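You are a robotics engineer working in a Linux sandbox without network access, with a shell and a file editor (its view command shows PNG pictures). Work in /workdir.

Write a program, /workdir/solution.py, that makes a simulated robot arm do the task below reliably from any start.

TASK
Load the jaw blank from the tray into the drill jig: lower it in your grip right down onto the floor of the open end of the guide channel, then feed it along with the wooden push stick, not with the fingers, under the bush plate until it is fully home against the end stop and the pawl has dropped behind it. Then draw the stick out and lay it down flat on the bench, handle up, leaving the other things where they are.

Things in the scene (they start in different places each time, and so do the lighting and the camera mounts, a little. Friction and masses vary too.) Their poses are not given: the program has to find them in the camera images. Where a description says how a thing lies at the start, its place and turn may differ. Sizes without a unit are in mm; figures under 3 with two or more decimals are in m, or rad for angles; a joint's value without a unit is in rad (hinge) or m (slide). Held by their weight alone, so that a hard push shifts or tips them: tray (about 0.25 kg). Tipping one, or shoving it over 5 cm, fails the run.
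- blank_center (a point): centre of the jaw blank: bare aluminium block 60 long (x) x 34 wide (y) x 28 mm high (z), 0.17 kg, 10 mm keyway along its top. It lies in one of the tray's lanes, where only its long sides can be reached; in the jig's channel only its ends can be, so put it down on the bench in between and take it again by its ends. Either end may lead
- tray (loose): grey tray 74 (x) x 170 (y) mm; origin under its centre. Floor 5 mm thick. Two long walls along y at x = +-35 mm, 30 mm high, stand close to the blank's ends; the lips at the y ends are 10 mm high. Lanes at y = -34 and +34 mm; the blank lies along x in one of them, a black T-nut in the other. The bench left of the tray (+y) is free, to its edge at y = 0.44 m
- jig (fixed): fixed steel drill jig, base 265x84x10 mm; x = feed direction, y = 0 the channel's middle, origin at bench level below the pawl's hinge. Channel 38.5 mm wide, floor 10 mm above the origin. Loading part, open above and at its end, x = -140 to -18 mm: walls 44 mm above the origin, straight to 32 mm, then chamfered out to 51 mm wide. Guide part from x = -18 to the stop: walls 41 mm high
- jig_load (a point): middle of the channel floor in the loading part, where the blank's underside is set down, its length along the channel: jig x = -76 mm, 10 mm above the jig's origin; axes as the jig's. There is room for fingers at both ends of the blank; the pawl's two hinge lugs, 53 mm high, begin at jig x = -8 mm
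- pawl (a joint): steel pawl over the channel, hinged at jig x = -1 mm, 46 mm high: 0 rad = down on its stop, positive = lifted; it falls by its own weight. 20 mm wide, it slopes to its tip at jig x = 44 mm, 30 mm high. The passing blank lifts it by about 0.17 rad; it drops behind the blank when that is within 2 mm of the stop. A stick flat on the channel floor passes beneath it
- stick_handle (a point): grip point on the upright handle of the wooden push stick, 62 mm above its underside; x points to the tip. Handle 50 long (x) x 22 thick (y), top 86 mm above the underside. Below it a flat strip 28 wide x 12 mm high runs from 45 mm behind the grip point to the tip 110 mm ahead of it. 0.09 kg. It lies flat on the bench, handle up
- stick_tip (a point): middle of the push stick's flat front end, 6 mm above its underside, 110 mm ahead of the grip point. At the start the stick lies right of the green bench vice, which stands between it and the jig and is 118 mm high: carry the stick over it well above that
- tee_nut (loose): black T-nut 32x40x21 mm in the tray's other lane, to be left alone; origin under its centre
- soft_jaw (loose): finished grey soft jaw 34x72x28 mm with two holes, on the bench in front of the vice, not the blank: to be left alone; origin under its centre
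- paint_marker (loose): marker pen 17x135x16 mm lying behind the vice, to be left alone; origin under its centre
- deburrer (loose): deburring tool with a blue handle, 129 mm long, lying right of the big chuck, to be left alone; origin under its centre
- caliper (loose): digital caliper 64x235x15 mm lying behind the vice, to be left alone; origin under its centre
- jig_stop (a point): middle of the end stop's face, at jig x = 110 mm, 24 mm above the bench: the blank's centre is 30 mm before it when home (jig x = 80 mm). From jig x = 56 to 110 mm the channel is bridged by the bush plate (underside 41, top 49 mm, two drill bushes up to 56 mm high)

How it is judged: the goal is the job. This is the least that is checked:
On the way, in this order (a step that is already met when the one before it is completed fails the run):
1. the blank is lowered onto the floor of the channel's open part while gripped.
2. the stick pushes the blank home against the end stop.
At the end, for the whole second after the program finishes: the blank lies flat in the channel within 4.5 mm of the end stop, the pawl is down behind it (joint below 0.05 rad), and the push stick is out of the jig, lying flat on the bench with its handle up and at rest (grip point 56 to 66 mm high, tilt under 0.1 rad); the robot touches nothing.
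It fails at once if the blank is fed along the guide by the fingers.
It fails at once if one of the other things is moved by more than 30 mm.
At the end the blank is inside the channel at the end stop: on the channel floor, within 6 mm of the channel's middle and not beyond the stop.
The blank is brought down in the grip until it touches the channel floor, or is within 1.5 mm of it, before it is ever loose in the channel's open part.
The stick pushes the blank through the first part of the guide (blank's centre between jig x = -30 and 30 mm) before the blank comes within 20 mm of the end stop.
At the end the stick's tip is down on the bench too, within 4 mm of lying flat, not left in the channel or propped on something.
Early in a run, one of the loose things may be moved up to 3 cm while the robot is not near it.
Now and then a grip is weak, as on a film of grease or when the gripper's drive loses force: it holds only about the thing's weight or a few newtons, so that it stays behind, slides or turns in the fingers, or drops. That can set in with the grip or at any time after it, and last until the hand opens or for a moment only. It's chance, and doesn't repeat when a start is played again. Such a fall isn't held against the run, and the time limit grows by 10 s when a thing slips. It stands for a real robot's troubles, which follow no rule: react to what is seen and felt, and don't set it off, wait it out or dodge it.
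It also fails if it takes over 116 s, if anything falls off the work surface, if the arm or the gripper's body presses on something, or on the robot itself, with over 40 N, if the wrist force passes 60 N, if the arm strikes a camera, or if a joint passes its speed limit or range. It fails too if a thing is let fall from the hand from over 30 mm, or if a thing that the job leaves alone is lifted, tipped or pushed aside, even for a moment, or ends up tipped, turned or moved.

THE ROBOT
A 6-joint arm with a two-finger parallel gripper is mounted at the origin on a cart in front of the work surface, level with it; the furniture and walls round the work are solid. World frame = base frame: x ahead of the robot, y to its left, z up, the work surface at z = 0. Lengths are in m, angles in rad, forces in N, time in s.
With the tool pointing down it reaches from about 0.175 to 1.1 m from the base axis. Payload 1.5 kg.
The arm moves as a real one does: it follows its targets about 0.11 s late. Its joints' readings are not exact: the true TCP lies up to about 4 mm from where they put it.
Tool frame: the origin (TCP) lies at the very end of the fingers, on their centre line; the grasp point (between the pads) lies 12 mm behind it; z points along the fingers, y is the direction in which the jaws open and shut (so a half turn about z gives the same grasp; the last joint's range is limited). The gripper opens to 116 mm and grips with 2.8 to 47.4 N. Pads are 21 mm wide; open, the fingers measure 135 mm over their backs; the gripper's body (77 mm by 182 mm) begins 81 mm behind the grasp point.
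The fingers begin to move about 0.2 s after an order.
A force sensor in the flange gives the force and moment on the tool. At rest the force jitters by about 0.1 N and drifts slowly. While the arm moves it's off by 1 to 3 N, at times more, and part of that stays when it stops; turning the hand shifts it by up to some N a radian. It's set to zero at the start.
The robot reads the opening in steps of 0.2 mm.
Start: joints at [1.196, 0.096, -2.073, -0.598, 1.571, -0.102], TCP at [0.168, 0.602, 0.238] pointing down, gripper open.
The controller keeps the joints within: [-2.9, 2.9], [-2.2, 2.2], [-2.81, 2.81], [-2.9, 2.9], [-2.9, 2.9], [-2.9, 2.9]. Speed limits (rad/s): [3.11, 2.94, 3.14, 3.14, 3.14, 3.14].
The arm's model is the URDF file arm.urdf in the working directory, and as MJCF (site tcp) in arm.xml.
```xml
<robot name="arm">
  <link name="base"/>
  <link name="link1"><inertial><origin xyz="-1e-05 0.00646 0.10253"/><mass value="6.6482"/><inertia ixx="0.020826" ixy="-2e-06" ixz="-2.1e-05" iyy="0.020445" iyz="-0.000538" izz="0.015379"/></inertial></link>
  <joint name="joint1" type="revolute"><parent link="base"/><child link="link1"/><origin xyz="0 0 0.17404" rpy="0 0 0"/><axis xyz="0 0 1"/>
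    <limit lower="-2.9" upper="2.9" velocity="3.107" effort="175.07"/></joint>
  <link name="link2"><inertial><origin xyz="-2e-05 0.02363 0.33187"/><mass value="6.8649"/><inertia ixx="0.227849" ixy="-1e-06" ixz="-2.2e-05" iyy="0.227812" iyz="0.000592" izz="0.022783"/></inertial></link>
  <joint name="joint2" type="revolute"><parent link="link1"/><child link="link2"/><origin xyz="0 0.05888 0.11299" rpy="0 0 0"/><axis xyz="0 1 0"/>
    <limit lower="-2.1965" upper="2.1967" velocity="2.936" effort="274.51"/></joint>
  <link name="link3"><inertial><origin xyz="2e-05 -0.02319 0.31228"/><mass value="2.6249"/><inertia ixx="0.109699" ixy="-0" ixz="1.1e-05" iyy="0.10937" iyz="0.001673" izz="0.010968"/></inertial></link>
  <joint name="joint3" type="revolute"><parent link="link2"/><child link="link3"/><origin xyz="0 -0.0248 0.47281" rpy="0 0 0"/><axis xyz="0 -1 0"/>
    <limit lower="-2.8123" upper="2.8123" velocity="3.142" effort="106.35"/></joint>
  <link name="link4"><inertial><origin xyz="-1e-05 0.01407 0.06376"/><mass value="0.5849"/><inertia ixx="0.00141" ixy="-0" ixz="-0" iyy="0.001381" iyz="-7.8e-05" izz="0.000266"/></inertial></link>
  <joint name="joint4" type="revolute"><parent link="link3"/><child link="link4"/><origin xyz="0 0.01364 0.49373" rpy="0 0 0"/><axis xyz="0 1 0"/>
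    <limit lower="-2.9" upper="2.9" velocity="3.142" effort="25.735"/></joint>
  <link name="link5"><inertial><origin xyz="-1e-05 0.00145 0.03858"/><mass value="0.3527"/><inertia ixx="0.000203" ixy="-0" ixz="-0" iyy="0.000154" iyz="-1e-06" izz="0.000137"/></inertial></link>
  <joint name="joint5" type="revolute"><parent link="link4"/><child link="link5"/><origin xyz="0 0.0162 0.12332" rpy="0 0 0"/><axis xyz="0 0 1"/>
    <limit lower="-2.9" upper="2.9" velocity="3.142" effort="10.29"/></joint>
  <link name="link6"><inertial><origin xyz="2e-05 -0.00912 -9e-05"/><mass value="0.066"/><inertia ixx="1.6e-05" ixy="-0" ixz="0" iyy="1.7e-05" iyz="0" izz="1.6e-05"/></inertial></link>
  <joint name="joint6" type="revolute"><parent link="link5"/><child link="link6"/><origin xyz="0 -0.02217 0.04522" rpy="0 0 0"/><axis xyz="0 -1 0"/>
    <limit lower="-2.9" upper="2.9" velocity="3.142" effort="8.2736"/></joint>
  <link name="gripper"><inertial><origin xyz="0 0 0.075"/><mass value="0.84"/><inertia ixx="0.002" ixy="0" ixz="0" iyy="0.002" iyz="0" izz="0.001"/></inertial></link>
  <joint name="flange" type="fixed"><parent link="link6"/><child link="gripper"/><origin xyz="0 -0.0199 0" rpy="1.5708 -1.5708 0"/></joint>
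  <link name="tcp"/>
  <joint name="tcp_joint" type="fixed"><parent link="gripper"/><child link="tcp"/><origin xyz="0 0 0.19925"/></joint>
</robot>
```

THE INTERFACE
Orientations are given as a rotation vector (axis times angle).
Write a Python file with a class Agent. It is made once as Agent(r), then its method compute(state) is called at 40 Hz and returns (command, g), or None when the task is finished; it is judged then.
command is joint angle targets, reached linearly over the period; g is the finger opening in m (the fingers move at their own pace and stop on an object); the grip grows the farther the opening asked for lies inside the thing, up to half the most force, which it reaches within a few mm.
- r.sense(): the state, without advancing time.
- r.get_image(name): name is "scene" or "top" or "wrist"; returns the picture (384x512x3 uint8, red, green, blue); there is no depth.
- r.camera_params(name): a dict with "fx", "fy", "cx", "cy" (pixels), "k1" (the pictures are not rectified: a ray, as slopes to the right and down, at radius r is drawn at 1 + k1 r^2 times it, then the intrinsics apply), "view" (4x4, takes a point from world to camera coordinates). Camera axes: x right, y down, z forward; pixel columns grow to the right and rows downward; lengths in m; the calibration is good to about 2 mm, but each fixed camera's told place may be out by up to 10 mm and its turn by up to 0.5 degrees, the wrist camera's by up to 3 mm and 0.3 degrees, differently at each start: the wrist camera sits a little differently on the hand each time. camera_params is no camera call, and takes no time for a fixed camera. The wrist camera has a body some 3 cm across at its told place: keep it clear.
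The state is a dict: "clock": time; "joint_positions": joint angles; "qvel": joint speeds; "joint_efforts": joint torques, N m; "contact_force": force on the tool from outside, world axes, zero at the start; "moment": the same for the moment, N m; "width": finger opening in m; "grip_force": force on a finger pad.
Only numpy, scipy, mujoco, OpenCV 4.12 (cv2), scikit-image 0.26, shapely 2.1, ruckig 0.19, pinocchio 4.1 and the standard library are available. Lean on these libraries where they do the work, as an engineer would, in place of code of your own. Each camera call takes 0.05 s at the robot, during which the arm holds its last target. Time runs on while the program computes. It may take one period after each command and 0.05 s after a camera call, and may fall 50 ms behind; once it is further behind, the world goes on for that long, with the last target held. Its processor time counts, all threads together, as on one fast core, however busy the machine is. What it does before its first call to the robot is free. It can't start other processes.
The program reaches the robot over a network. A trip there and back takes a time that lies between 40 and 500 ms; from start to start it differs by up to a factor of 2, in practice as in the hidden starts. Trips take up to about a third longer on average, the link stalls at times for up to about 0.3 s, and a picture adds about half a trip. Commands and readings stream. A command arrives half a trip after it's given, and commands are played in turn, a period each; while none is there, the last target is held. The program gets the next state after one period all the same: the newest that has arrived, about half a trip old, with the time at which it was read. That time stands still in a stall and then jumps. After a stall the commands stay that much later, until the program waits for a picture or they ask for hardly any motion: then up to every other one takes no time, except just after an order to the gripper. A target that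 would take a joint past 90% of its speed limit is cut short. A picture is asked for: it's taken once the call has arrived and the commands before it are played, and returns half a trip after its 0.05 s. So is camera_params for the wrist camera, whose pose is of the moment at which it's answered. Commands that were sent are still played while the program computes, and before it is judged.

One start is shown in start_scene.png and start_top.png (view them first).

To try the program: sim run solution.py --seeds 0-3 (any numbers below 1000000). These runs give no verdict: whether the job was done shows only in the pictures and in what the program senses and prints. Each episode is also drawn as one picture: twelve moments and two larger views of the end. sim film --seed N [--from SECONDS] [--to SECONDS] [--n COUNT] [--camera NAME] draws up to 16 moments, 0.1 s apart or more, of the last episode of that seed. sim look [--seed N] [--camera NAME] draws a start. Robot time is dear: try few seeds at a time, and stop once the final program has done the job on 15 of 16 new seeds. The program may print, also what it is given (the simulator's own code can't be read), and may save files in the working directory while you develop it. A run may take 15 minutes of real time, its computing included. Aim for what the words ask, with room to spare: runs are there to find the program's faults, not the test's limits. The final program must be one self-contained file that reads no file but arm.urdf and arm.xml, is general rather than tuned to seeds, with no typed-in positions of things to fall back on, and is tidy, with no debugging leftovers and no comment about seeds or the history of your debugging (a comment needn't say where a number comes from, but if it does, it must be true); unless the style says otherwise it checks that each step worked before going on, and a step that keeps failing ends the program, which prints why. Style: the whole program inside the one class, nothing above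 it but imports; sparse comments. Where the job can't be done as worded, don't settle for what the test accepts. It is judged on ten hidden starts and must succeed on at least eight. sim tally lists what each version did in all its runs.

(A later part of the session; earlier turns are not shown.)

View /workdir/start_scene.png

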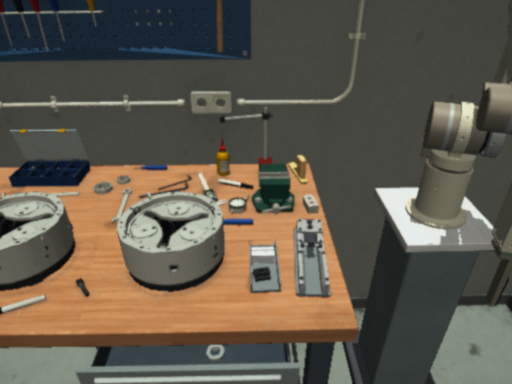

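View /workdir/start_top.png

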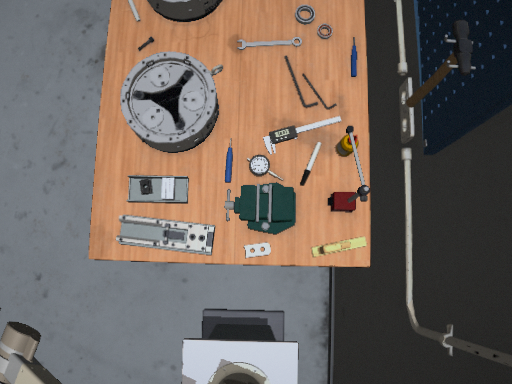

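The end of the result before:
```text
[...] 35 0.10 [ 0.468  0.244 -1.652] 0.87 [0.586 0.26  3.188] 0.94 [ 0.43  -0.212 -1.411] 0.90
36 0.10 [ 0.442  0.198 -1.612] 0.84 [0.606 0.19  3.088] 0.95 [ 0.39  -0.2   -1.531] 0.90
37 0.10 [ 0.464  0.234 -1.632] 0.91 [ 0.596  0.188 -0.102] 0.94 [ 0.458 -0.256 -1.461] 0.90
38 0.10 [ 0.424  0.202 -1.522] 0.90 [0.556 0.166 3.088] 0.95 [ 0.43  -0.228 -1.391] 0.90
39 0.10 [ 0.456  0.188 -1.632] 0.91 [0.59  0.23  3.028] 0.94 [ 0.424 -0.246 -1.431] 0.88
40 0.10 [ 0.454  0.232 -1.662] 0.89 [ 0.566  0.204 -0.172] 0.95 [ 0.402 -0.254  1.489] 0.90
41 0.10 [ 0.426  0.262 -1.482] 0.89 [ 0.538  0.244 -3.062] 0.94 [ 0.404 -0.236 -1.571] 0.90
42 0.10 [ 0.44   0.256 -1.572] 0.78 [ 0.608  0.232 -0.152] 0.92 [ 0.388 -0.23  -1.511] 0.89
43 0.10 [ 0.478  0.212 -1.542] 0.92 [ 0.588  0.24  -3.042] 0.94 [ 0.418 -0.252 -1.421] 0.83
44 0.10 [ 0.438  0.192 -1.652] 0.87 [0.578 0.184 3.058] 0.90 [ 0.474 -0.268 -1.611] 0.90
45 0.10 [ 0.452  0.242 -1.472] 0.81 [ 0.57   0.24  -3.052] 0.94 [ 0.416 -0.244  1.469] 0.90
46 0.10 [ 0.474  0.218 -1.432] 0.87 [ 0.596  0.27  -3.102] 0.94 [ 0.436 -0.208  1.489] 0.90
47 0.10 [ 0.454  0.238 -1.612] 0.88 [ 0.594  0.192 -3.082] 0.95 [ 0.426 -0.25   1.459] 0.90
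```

```bash
cd /workdir; cat >> dev/off.py <<'E'
def show(a,shot,raw,items,scale=2):
    lens=a.lens['wrist'];K=np.array([[lens["fx"], 0, lens["cx"]], [0, lens["fy"], lens["cy"]], [0, 0, 1]])
    im=cv2.undistort(np.ascontiguousarray(raw[...,::-1]),K,np.array([lens['k1'],0,0,0]),None,shot.matrix)
    im=cv2.resize(im,None,fx=scale,fy=scale,interpolation=cv2.INTER_CUBIC)
    for pose,bodies in items:
        for b in bodies:
            p=((a.project(shot,a.place(pose,b))+.5)*scale-.5)*16
            cv2.polylines(im,[cv2.convexHull(p.astype(np.int32))],True,(0,0,255),1,cv2.LINE_AA,4)
    return im
def sheet(path,I,n=2):
    I=list(I)
    while len(I)%n:I.append(0*I[0])
    cv2.imwrite(path,np.vstack([np.hstack(I[i:i+n]) for i in range(0,len(I),n)]))
E
cat > dev/t_w.py <<'E'
from off import *
ims,log=pickle.load(open('data/p1.pkl','rb'))
r=R({'top':ims[0]['par'],'wrist':ims[2]['par']},ims[2]['st2'])
a=A(r);r.im=ims[0]['im'];a.survey()
W=[i for i in ims if i['cam']=='wrist']
S=lambda k:a.develop('wrist',W[k]['im'],fk(W[k]['st']['joint_positions']))
t=time.process_time();V=[]
for k in (4,7):
    s=S(k);a.jig=a.spot_jig(s);V.append((s,*a.find_marks(s)))
a.calibrate(V);print(a.jig,time.process_time()-t)
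I=[]
for k in (1,2,3):
    t=time.process_time();s=S(k);p=a.spot_blank(s,.05);print(time.process_time()-t);I.append(show(a,s,W[k]['im'],[(p,[a.box(-.03,.03,.017,.027,.028)])],1.5))
for k in (12,13,14):
    t=time.process_time();s=S(k);p=a.spot_stick(s);print(time.process_time()-t);I.append(show(a,s,W[k]['im'],[(p,[a.box(-.045,.11,.014,0,.012),a.box(-.024,.024,.01,.012,.084)])],1.5))
sheet('/tmp/a.png',I)
a.bench=S(1);print(a.free_spot(.015,[0],.045,a.at(a.jig,-.076,.1)))
# post
def ray(c,uv):
    V=np.linalg.inv(c['view']);u=(np.array(uv)-[c['cx'],c['cy']])/c['fx'];x=u.copy()
    for i in range(9):x=u/(1+c['k1']*x@x)
    return V[:3,3],V[:3,:3]@np.r_[x,1]
o,d_=ray(W[12]['par'],(68,59))
for z in (.05,.06): print('post',o+d_*(z-o[2])/d_[2])
E
python dev/t_w.py
```

View /tmp/a.png

```text
   jig [ 0.434   0.224   0.035  -1.5916] 0.9047
   tray [ 0.564   0.19    0.02   -0.0416] 0.9478
   stick [ 0.406  -0.22    0.01   -1.4608] 0.9031
   spot jig [ 0.424   0.22    0.05   -1.6016] 0.6002
   spot jig [ 0.424   0.219   0.05   -1.6016] 0.9429
   calibrate [-0.2308  0.8296  2.7989 -0.8297 -0.3977 -1.7689 -0.3194  0.5908  0.3225] 0.0890 (9 10)
[ 0.4238  0.2198  0.     -1.5988] 0.06944246399999998
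   blank [ 0.5572  0.2212  0.005  -0.0327] 0.9958 1.0000
0.022586787999999913
   blank [ 0.5564  0.2209  0.005  -0.0332] 0.9957 0.9778
0.023648217999999943
   blank [ 0.557   0.2213  0.005  -0.0344] 0.9936 0.9556
0.024511678999999953
   stick 0.8627 (([ 0.3996 -0.2042  0.     -1.4642] 0.9333) ([ 0.4065 -0.2686  0.      1.6788] 0.6111))
0.043188673999999816
   stick 0.7574 (([ 0.3992 -0.2037  0.     -1.4652] 0.9889) ([ 0.4058 -0.2684  0.      1.6763] 0.5556))
0.03488596699999991
   stick 0.8991 (([ 0.4002 -0.2042  0.     -1.4656] 0.8556) ([ 0.4068 -0.269   0.      1.6742] 0.5889))
0.041906801999999965
   room 0.0450
[0.5379 0.32   0.     0.    ]
post [ 0.5376 -0.286   0.05  ]
post [ 0.533  -0.2855  0.06  ]
```

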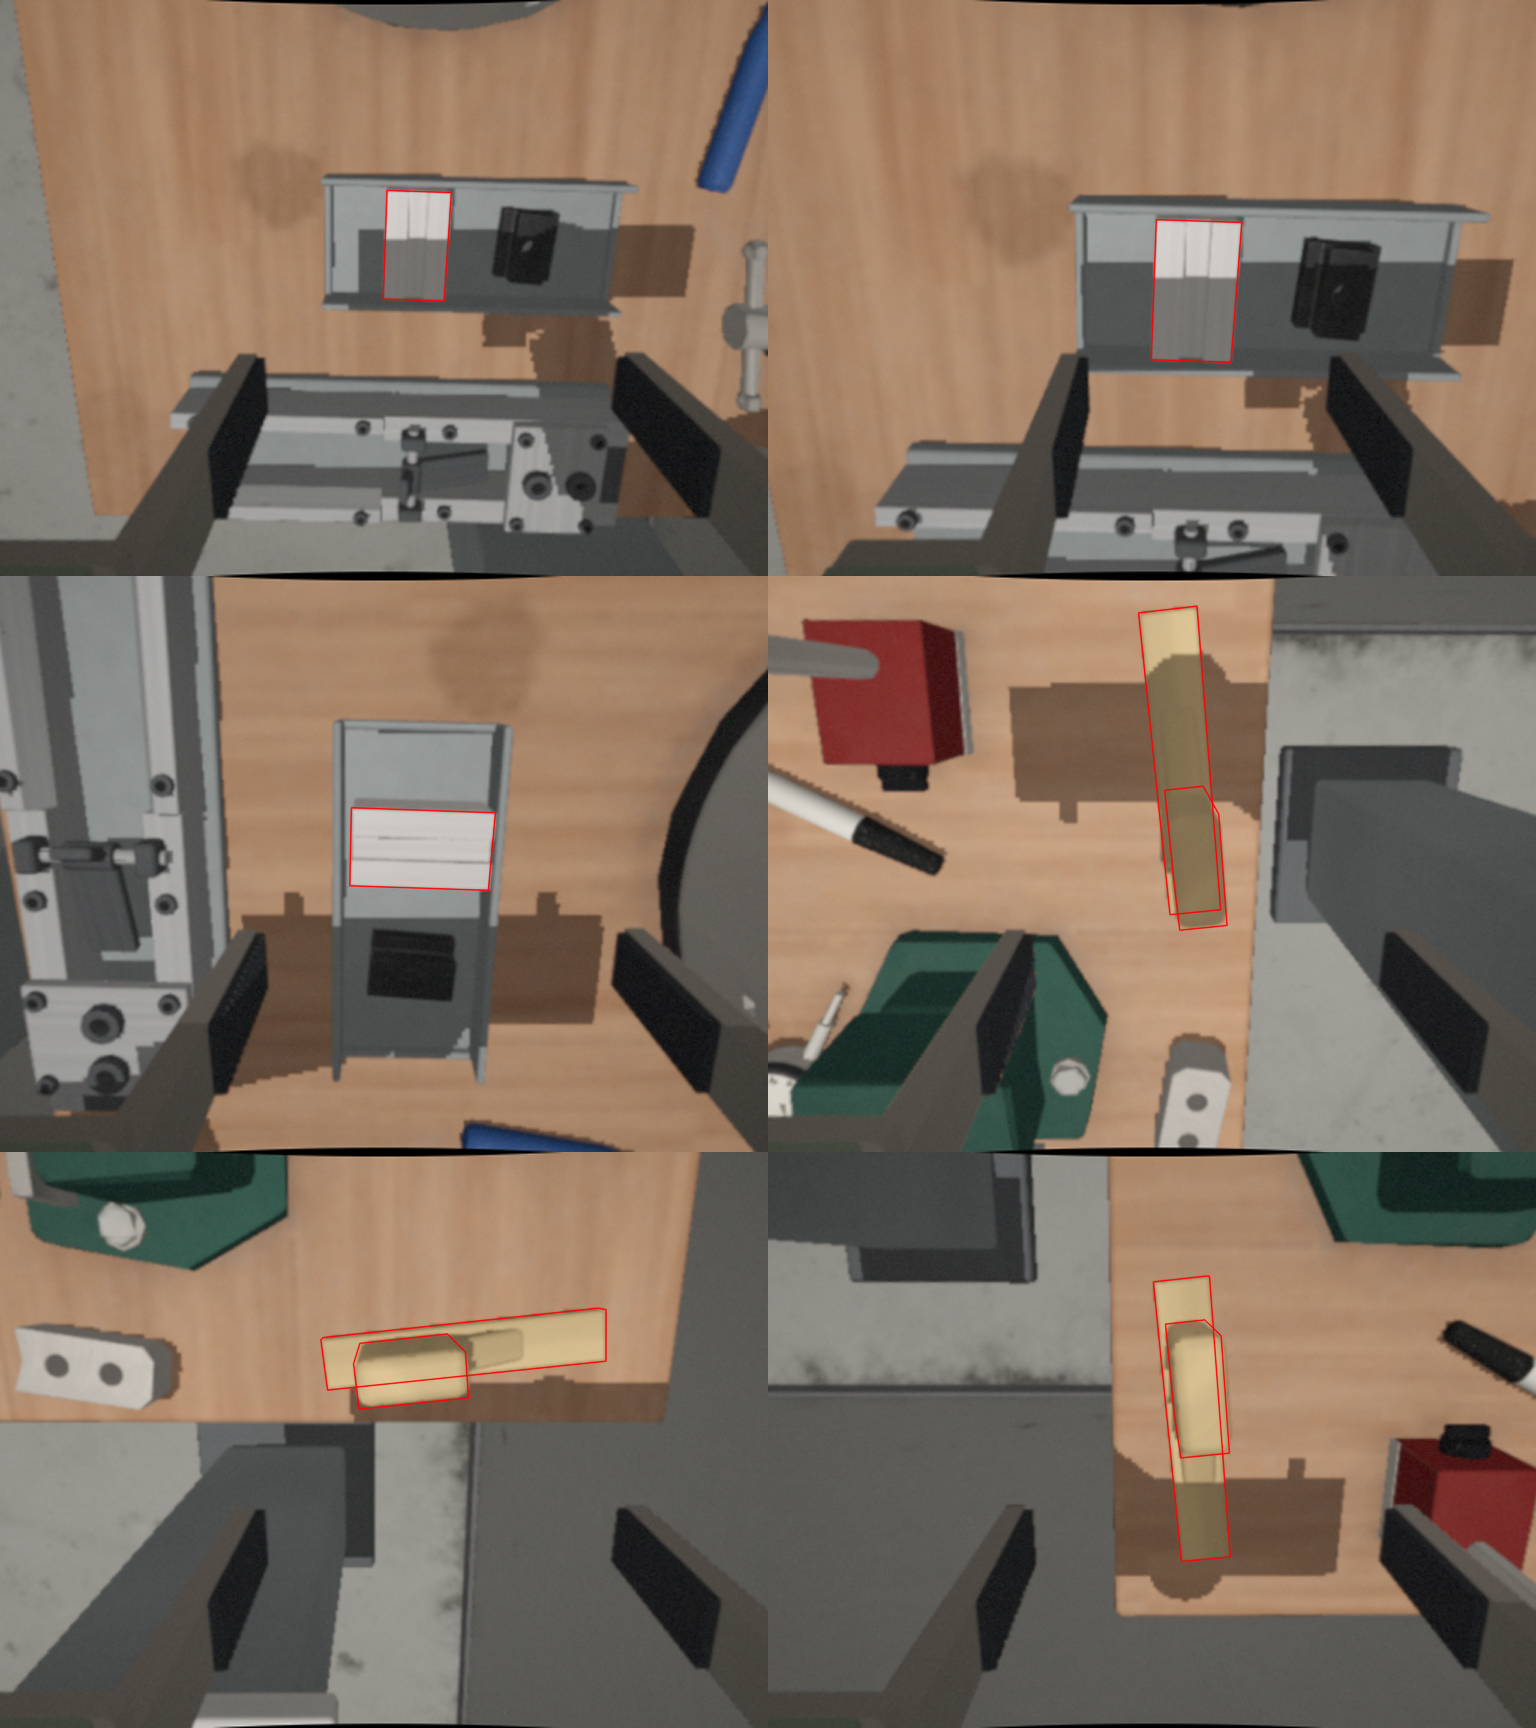

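```bash
cd /workdir; python - <<'E'
s=open('solution.py').read()
s=s.replace("""        self.opening = .075
        yield from self.carry(self.above(self.at(self.stick, .07, -.06, .16)), self.OVER_VICE)
""","""        self.opening = self.OPEN
        yield from self.carry(self.above(self.at(self.stick, -.07, -.05, .18, np.pi)), self.OVER_VICE)
""")
s=s.replace("self.at(self.stick, x, 0, z), .055","self.at(self.stick, x, 0, z, np.pi), .055")
s=s.replace("x - reach, 0, z + self.grip_z)","x - reach, 0, z + self.grip_z, np.pi)")
s=s.replace("""        yaws = self.jig[3] + np.pi / 2 + np.array([0, -.2, .2])""","""        yaws = self.jig[3] - np.pi / 2 + np.array([0, -.2, .2])""")
s=s.replace("- .0325, 0, self.grip_z)","- .0325, 0, self.grip_z, np.pi)")
s=s.replace("""        self.opening = .075
        yield from self.carry(self.above(self.at(self.stick, .07, .06, .16)), .16)
        self.stick = self.spot_stick((yield from self.look()))
""","""        yield from self.move(self.at(self.pose, z=.06), .005)
        self.opening = self.OPEN
        yield from self.carry(self.above(self.at(self.stick, -.05, -.05, .14, np.pi)), .14)
        self.stick = self.spot_stick((yield from self.look()))
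        for x, y, turn in ((.04, .08, np.pi / 2), (.04, .0, np.pi / 2), (.0, .0, np.pi)):
            yield from self.carry(self.above(self.at(self.jig, x, y, .09, turn)), .12)
            self.refit_jig((yield from self.look()))
""")
s=s.replace("""        yield from self.look()
        yield from self.move(tip(.030, z))
        yield from self.look()
""","""        yield from self.look()
""")
s=s.replace("""        pose, share = max(fits, key=lambda fit: fit[1])
""","""        pose, share = max(fits, key=lambda fit: fit[1])
        pose[3] = self.nearest(pose[3], self.jig[3], 2 * np.pi)
""")
s=s.replace("""        self.blank = self.spot_blank(self.bench, .06)""","""        self.blank = self.spot_blank(self.bench, .06)""")
open('solution.py','w').write(s)
E
cat > dev/tail.py <<'E'


import pickle as _pk, time as _tm, os as _os
_Base = Agent
def _fmt(a):
    if isinstance(a,(float,np.floating)): return '%.4f'%a
    if isinstance(a,(list,tuple)): return '('+' '.join(_fmt(x) for x in a)+')'
    if isinstance(a,np.ndarray): return np.array2string(a,precision=4,suppress_small=True)
    return str(a)
class Agent(_Base):
    def __init__(s,r):
        s.L=[];s.S=[];s.N=[]
        super().__init__(r)
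    def note(s,*a):
        print('%6.2f'%s.state['clock'],*[_fmt(x) for x in a])
    def develop(s,name,image,hand):
        s.S.append(dict(name=name,im=image,hand=hand,t=s.state['clock'],mount=s.mount.copy(),pose=s.pose.copy(),width=s.state['width'],
             **{k:np.copy(getattr(s,k)) for k in('jig','blank','stick','tray') if hasattr(s,k)}))
        return super().develop(name,image,hand)
    def inject(s,out): return out
    def compute(s,st):
        out=None
        try:
            out=super().compute(st)
            if out is not None: out=s.inject(out)
        finally:
            s.L.append((st,s.pose.copy(),s.tcp.copy(),s.opening))
            if out is None or st['clock']>114:
                k='%d'%(s.lens['top']['fx']*1000)
                _pk.dump(dict(L=s.L,S=s.S,lens=s.lens),open('data/run_%s.pkl'%k,'wb'))
                if out is None: print('saved',k)
        return out
E
cat > dev/go.sh <<'E'
#!/bin/bash
cd /workdir; cat solution.py dev/tail.py $2 > dev/logged.py; sim run dev/logged.py --seeds $1
E
chmod +x dev/go.sh; dev/go.sh 0
```

```text
seed 0: ran (100.65 s, 0.31 s of it while the program computed)
  peaks (forces smoothed over 0.04 s; joint_speed as a share of its limit): {'wrist_N': 15.35, 'joint_speed': 0.66}
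  printed:
      0.07 jig [ 0.434   0.224   0.035  -1.5916] 0.9022
      0.07 tray [ 0.564   0.19    0.02   -0.0416] 0.9478
      0.07 stick [ 0.406  -0.22    0.01   -1.4608] 0.9034
      2.85 spot jig [ 0.425   0.22    0.05   -1.6016] 0.8547
      5.84 spot jig [ 0.424   0.218   0.05   -1.6016] 0.9568
      5.84 calibrate [-0.1086  1.8832  2.0986 -1.8471  0.0762 -1.5033  1.5551  4.0213  1.2601] 0.1061 (11 12)
      8.19 blank [ 0.5571  0.221   0.005  -0.0322] 0.9625 1.0000
     10.19 blank [ 0.5569  0.2209  0.005  -0.033 ] 0.9967 1.0000
     14.30 grip 0.0338 23.6948
     14.30 room 0.0450
     14.30 rest [ 0.526  0.317  0.    -0.033]
     20.49 contact [-0.0388  0.3481  3.1436] 0.0014
     24.57 blank [ 0.5275  0.3168  0.     -0.0285] 1.0000 1.0000
     31.57 grip 0.0598 23.6913
     34.58 refit [-0.0653 -0.4803] 0.8850 4
     42.12 contact [-0.1527 -0.529   2.7064] 0.0012
     42.42 floor 0.0106
     45.03 refit [0.4247 0.4961] 0.3937 7
     45.03 blank [ 0.4267  0.296   0.01   -1.5985] 0.9989 1.0000
     45.03 in jig [-0.0766  0.0006  0.01    0.001 ]
     48.87 stick 0.7571 (([ 0.4    -0.2048  0.     -1.468 ] 0.9889) ([ 0.4067 -0.2697  0.      1.676 ] 0.5444))
     54.78 grip 0.0220 23.6996
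     67.47 contact [-0.0459  0.354   1.673 ] 0.0015
     67.78 stick floor 0.0089
     74.05 contact [ 1.5271  5.1259 -4.8147] 0.0030
     74.05 home 0.0493
     77.24 contact [ -0.9673 -10.6911   1.9888] 0.0155
     77.24 room 0.0450
     77.24 spot [ 0.58    0.317   0.     -3.1703]
     84.17 contact [-1.5913 -0.3431  3.7256] 0.0009
     88.97 stick 0.7568 (([ 0.612   0.3159  0.     -3.1653] 0.9556) ([ 0.547   0.3172  0.     -0.0238] 0.5333))
     92.09 refit [-0.7981 -0.0327] 1.5957 9
     94.94 refit [0.4039 0.0554] 0.4122 10
     98.87 refit [-0.3688 -0.032 ] 0.4478 9
    saved 496762
seed 0 drawn, picture: /workdir/pics/film_3_0.png
1 run
```

```bash
cd /workdir; cat > dev/view.py <<'E'
from off import *
D=pickle.load(open(f'data/run_{sys.argv[1]}.pkl','rb'));L=D['L']
if sys.argv[2]=='im':
    idx=[int(x) for x in sys.argv[3:]] or range(len(D['S']))
    sc=.8 if len(idx)>9 else 1 if len(idx)>4 else 1.6
    I=[cv2.putText(cv2.resize(D['S'][k]['im'][...,::-1],None,fx=sc,fy=sc,interpolation=cv2.INTER_CUBIC),'%d t=%.1f'%(k,D['S'][k]['t']),(3,16),0,.6,(0,0,255),2) for k in idx]
    sheet('/tmp/a.png',I,4 if len(idx)>9 else 3 if len(idx)>4 else 2)
else:
    t0,t1=map(float,sys.argv[3:5]);L=[l for l in L if t0<=l[0]['clock']<=t1]
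    t=[l[0]['clock'] for l in L];P=np.array([l[1] for l in L]);T=np.array([l[2] for l in L])
    g=lambda k:np.array([l[0][k] for l in L])
    plot('/tmp/b.png',t,[('xy',np.c_[P[:,:2],T[:,:2]]),('z mm',np.c_[P[:,2],T[:,2]]*1e3),('err mm',np.clip((T-P)[:,:3]*1e3,-4,4)),('F',g('contact_force')),('M',g('moment')),('width/grip',np.c_[g('width')*1e3,[l[3]*1e3 for l in L],g('grip_force')])])
E
python dev/view.py 496762 im; python dev/view.py 496762 pl 54 86
```

View /tmp/a.png

View /tmp/b.png

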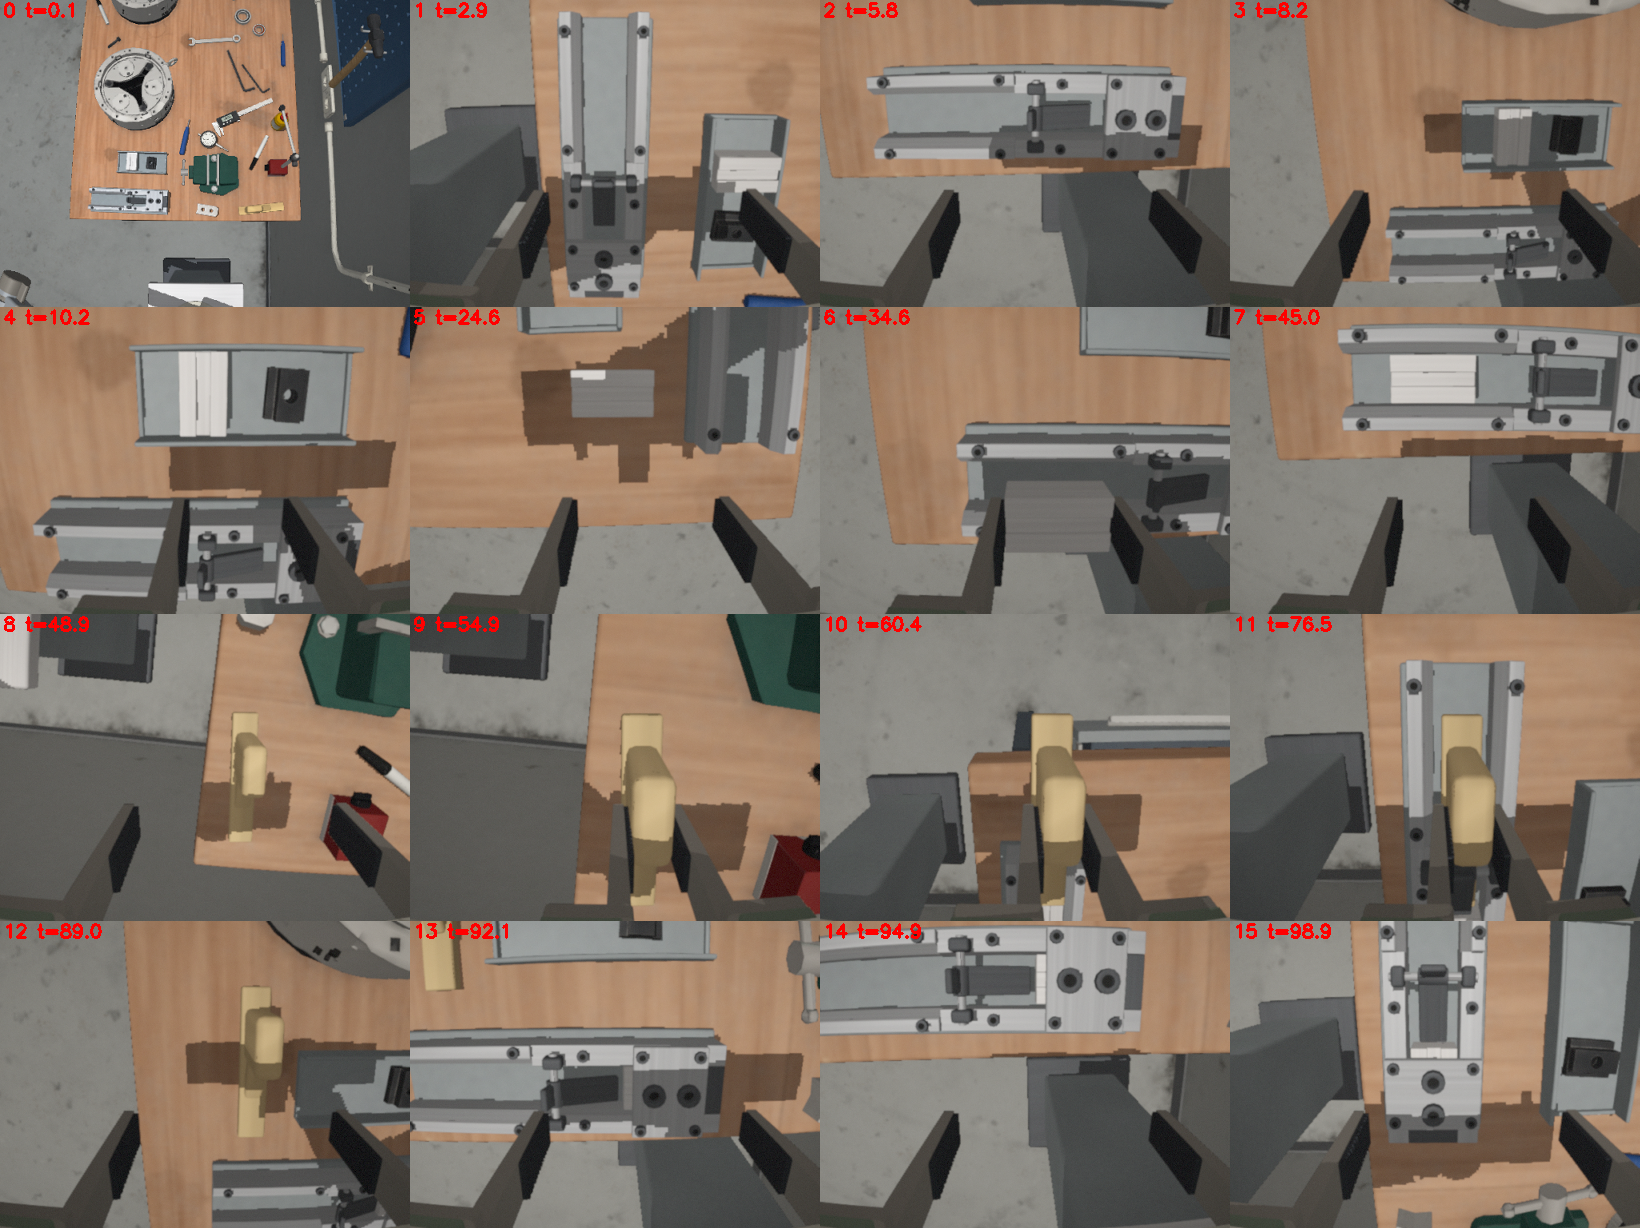

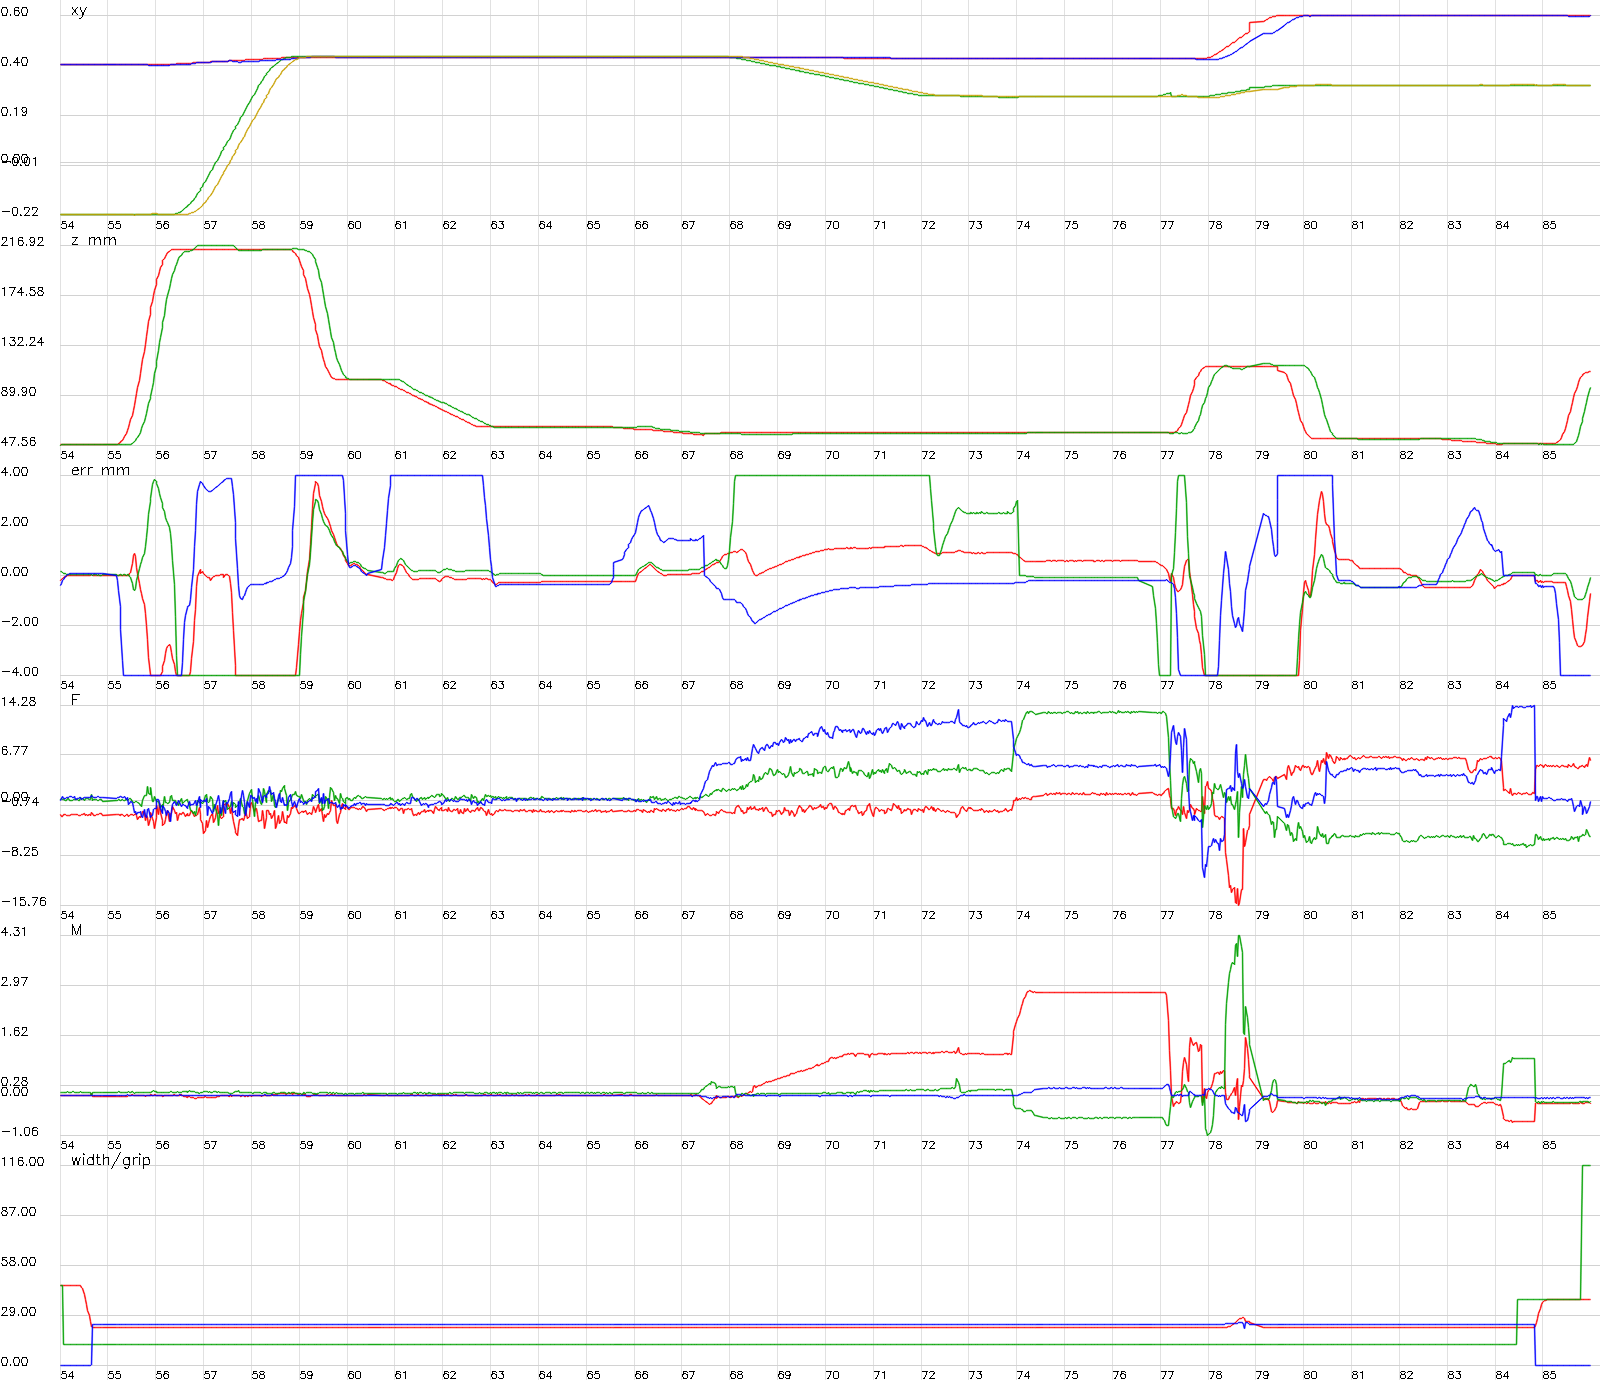

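```bash
cd /workdir; python dev/view.py 496762 im 6 10 13 15; python dev/view.py 496762 pl 10 45
```

View /tmp/a.png

View /tmp/b.png

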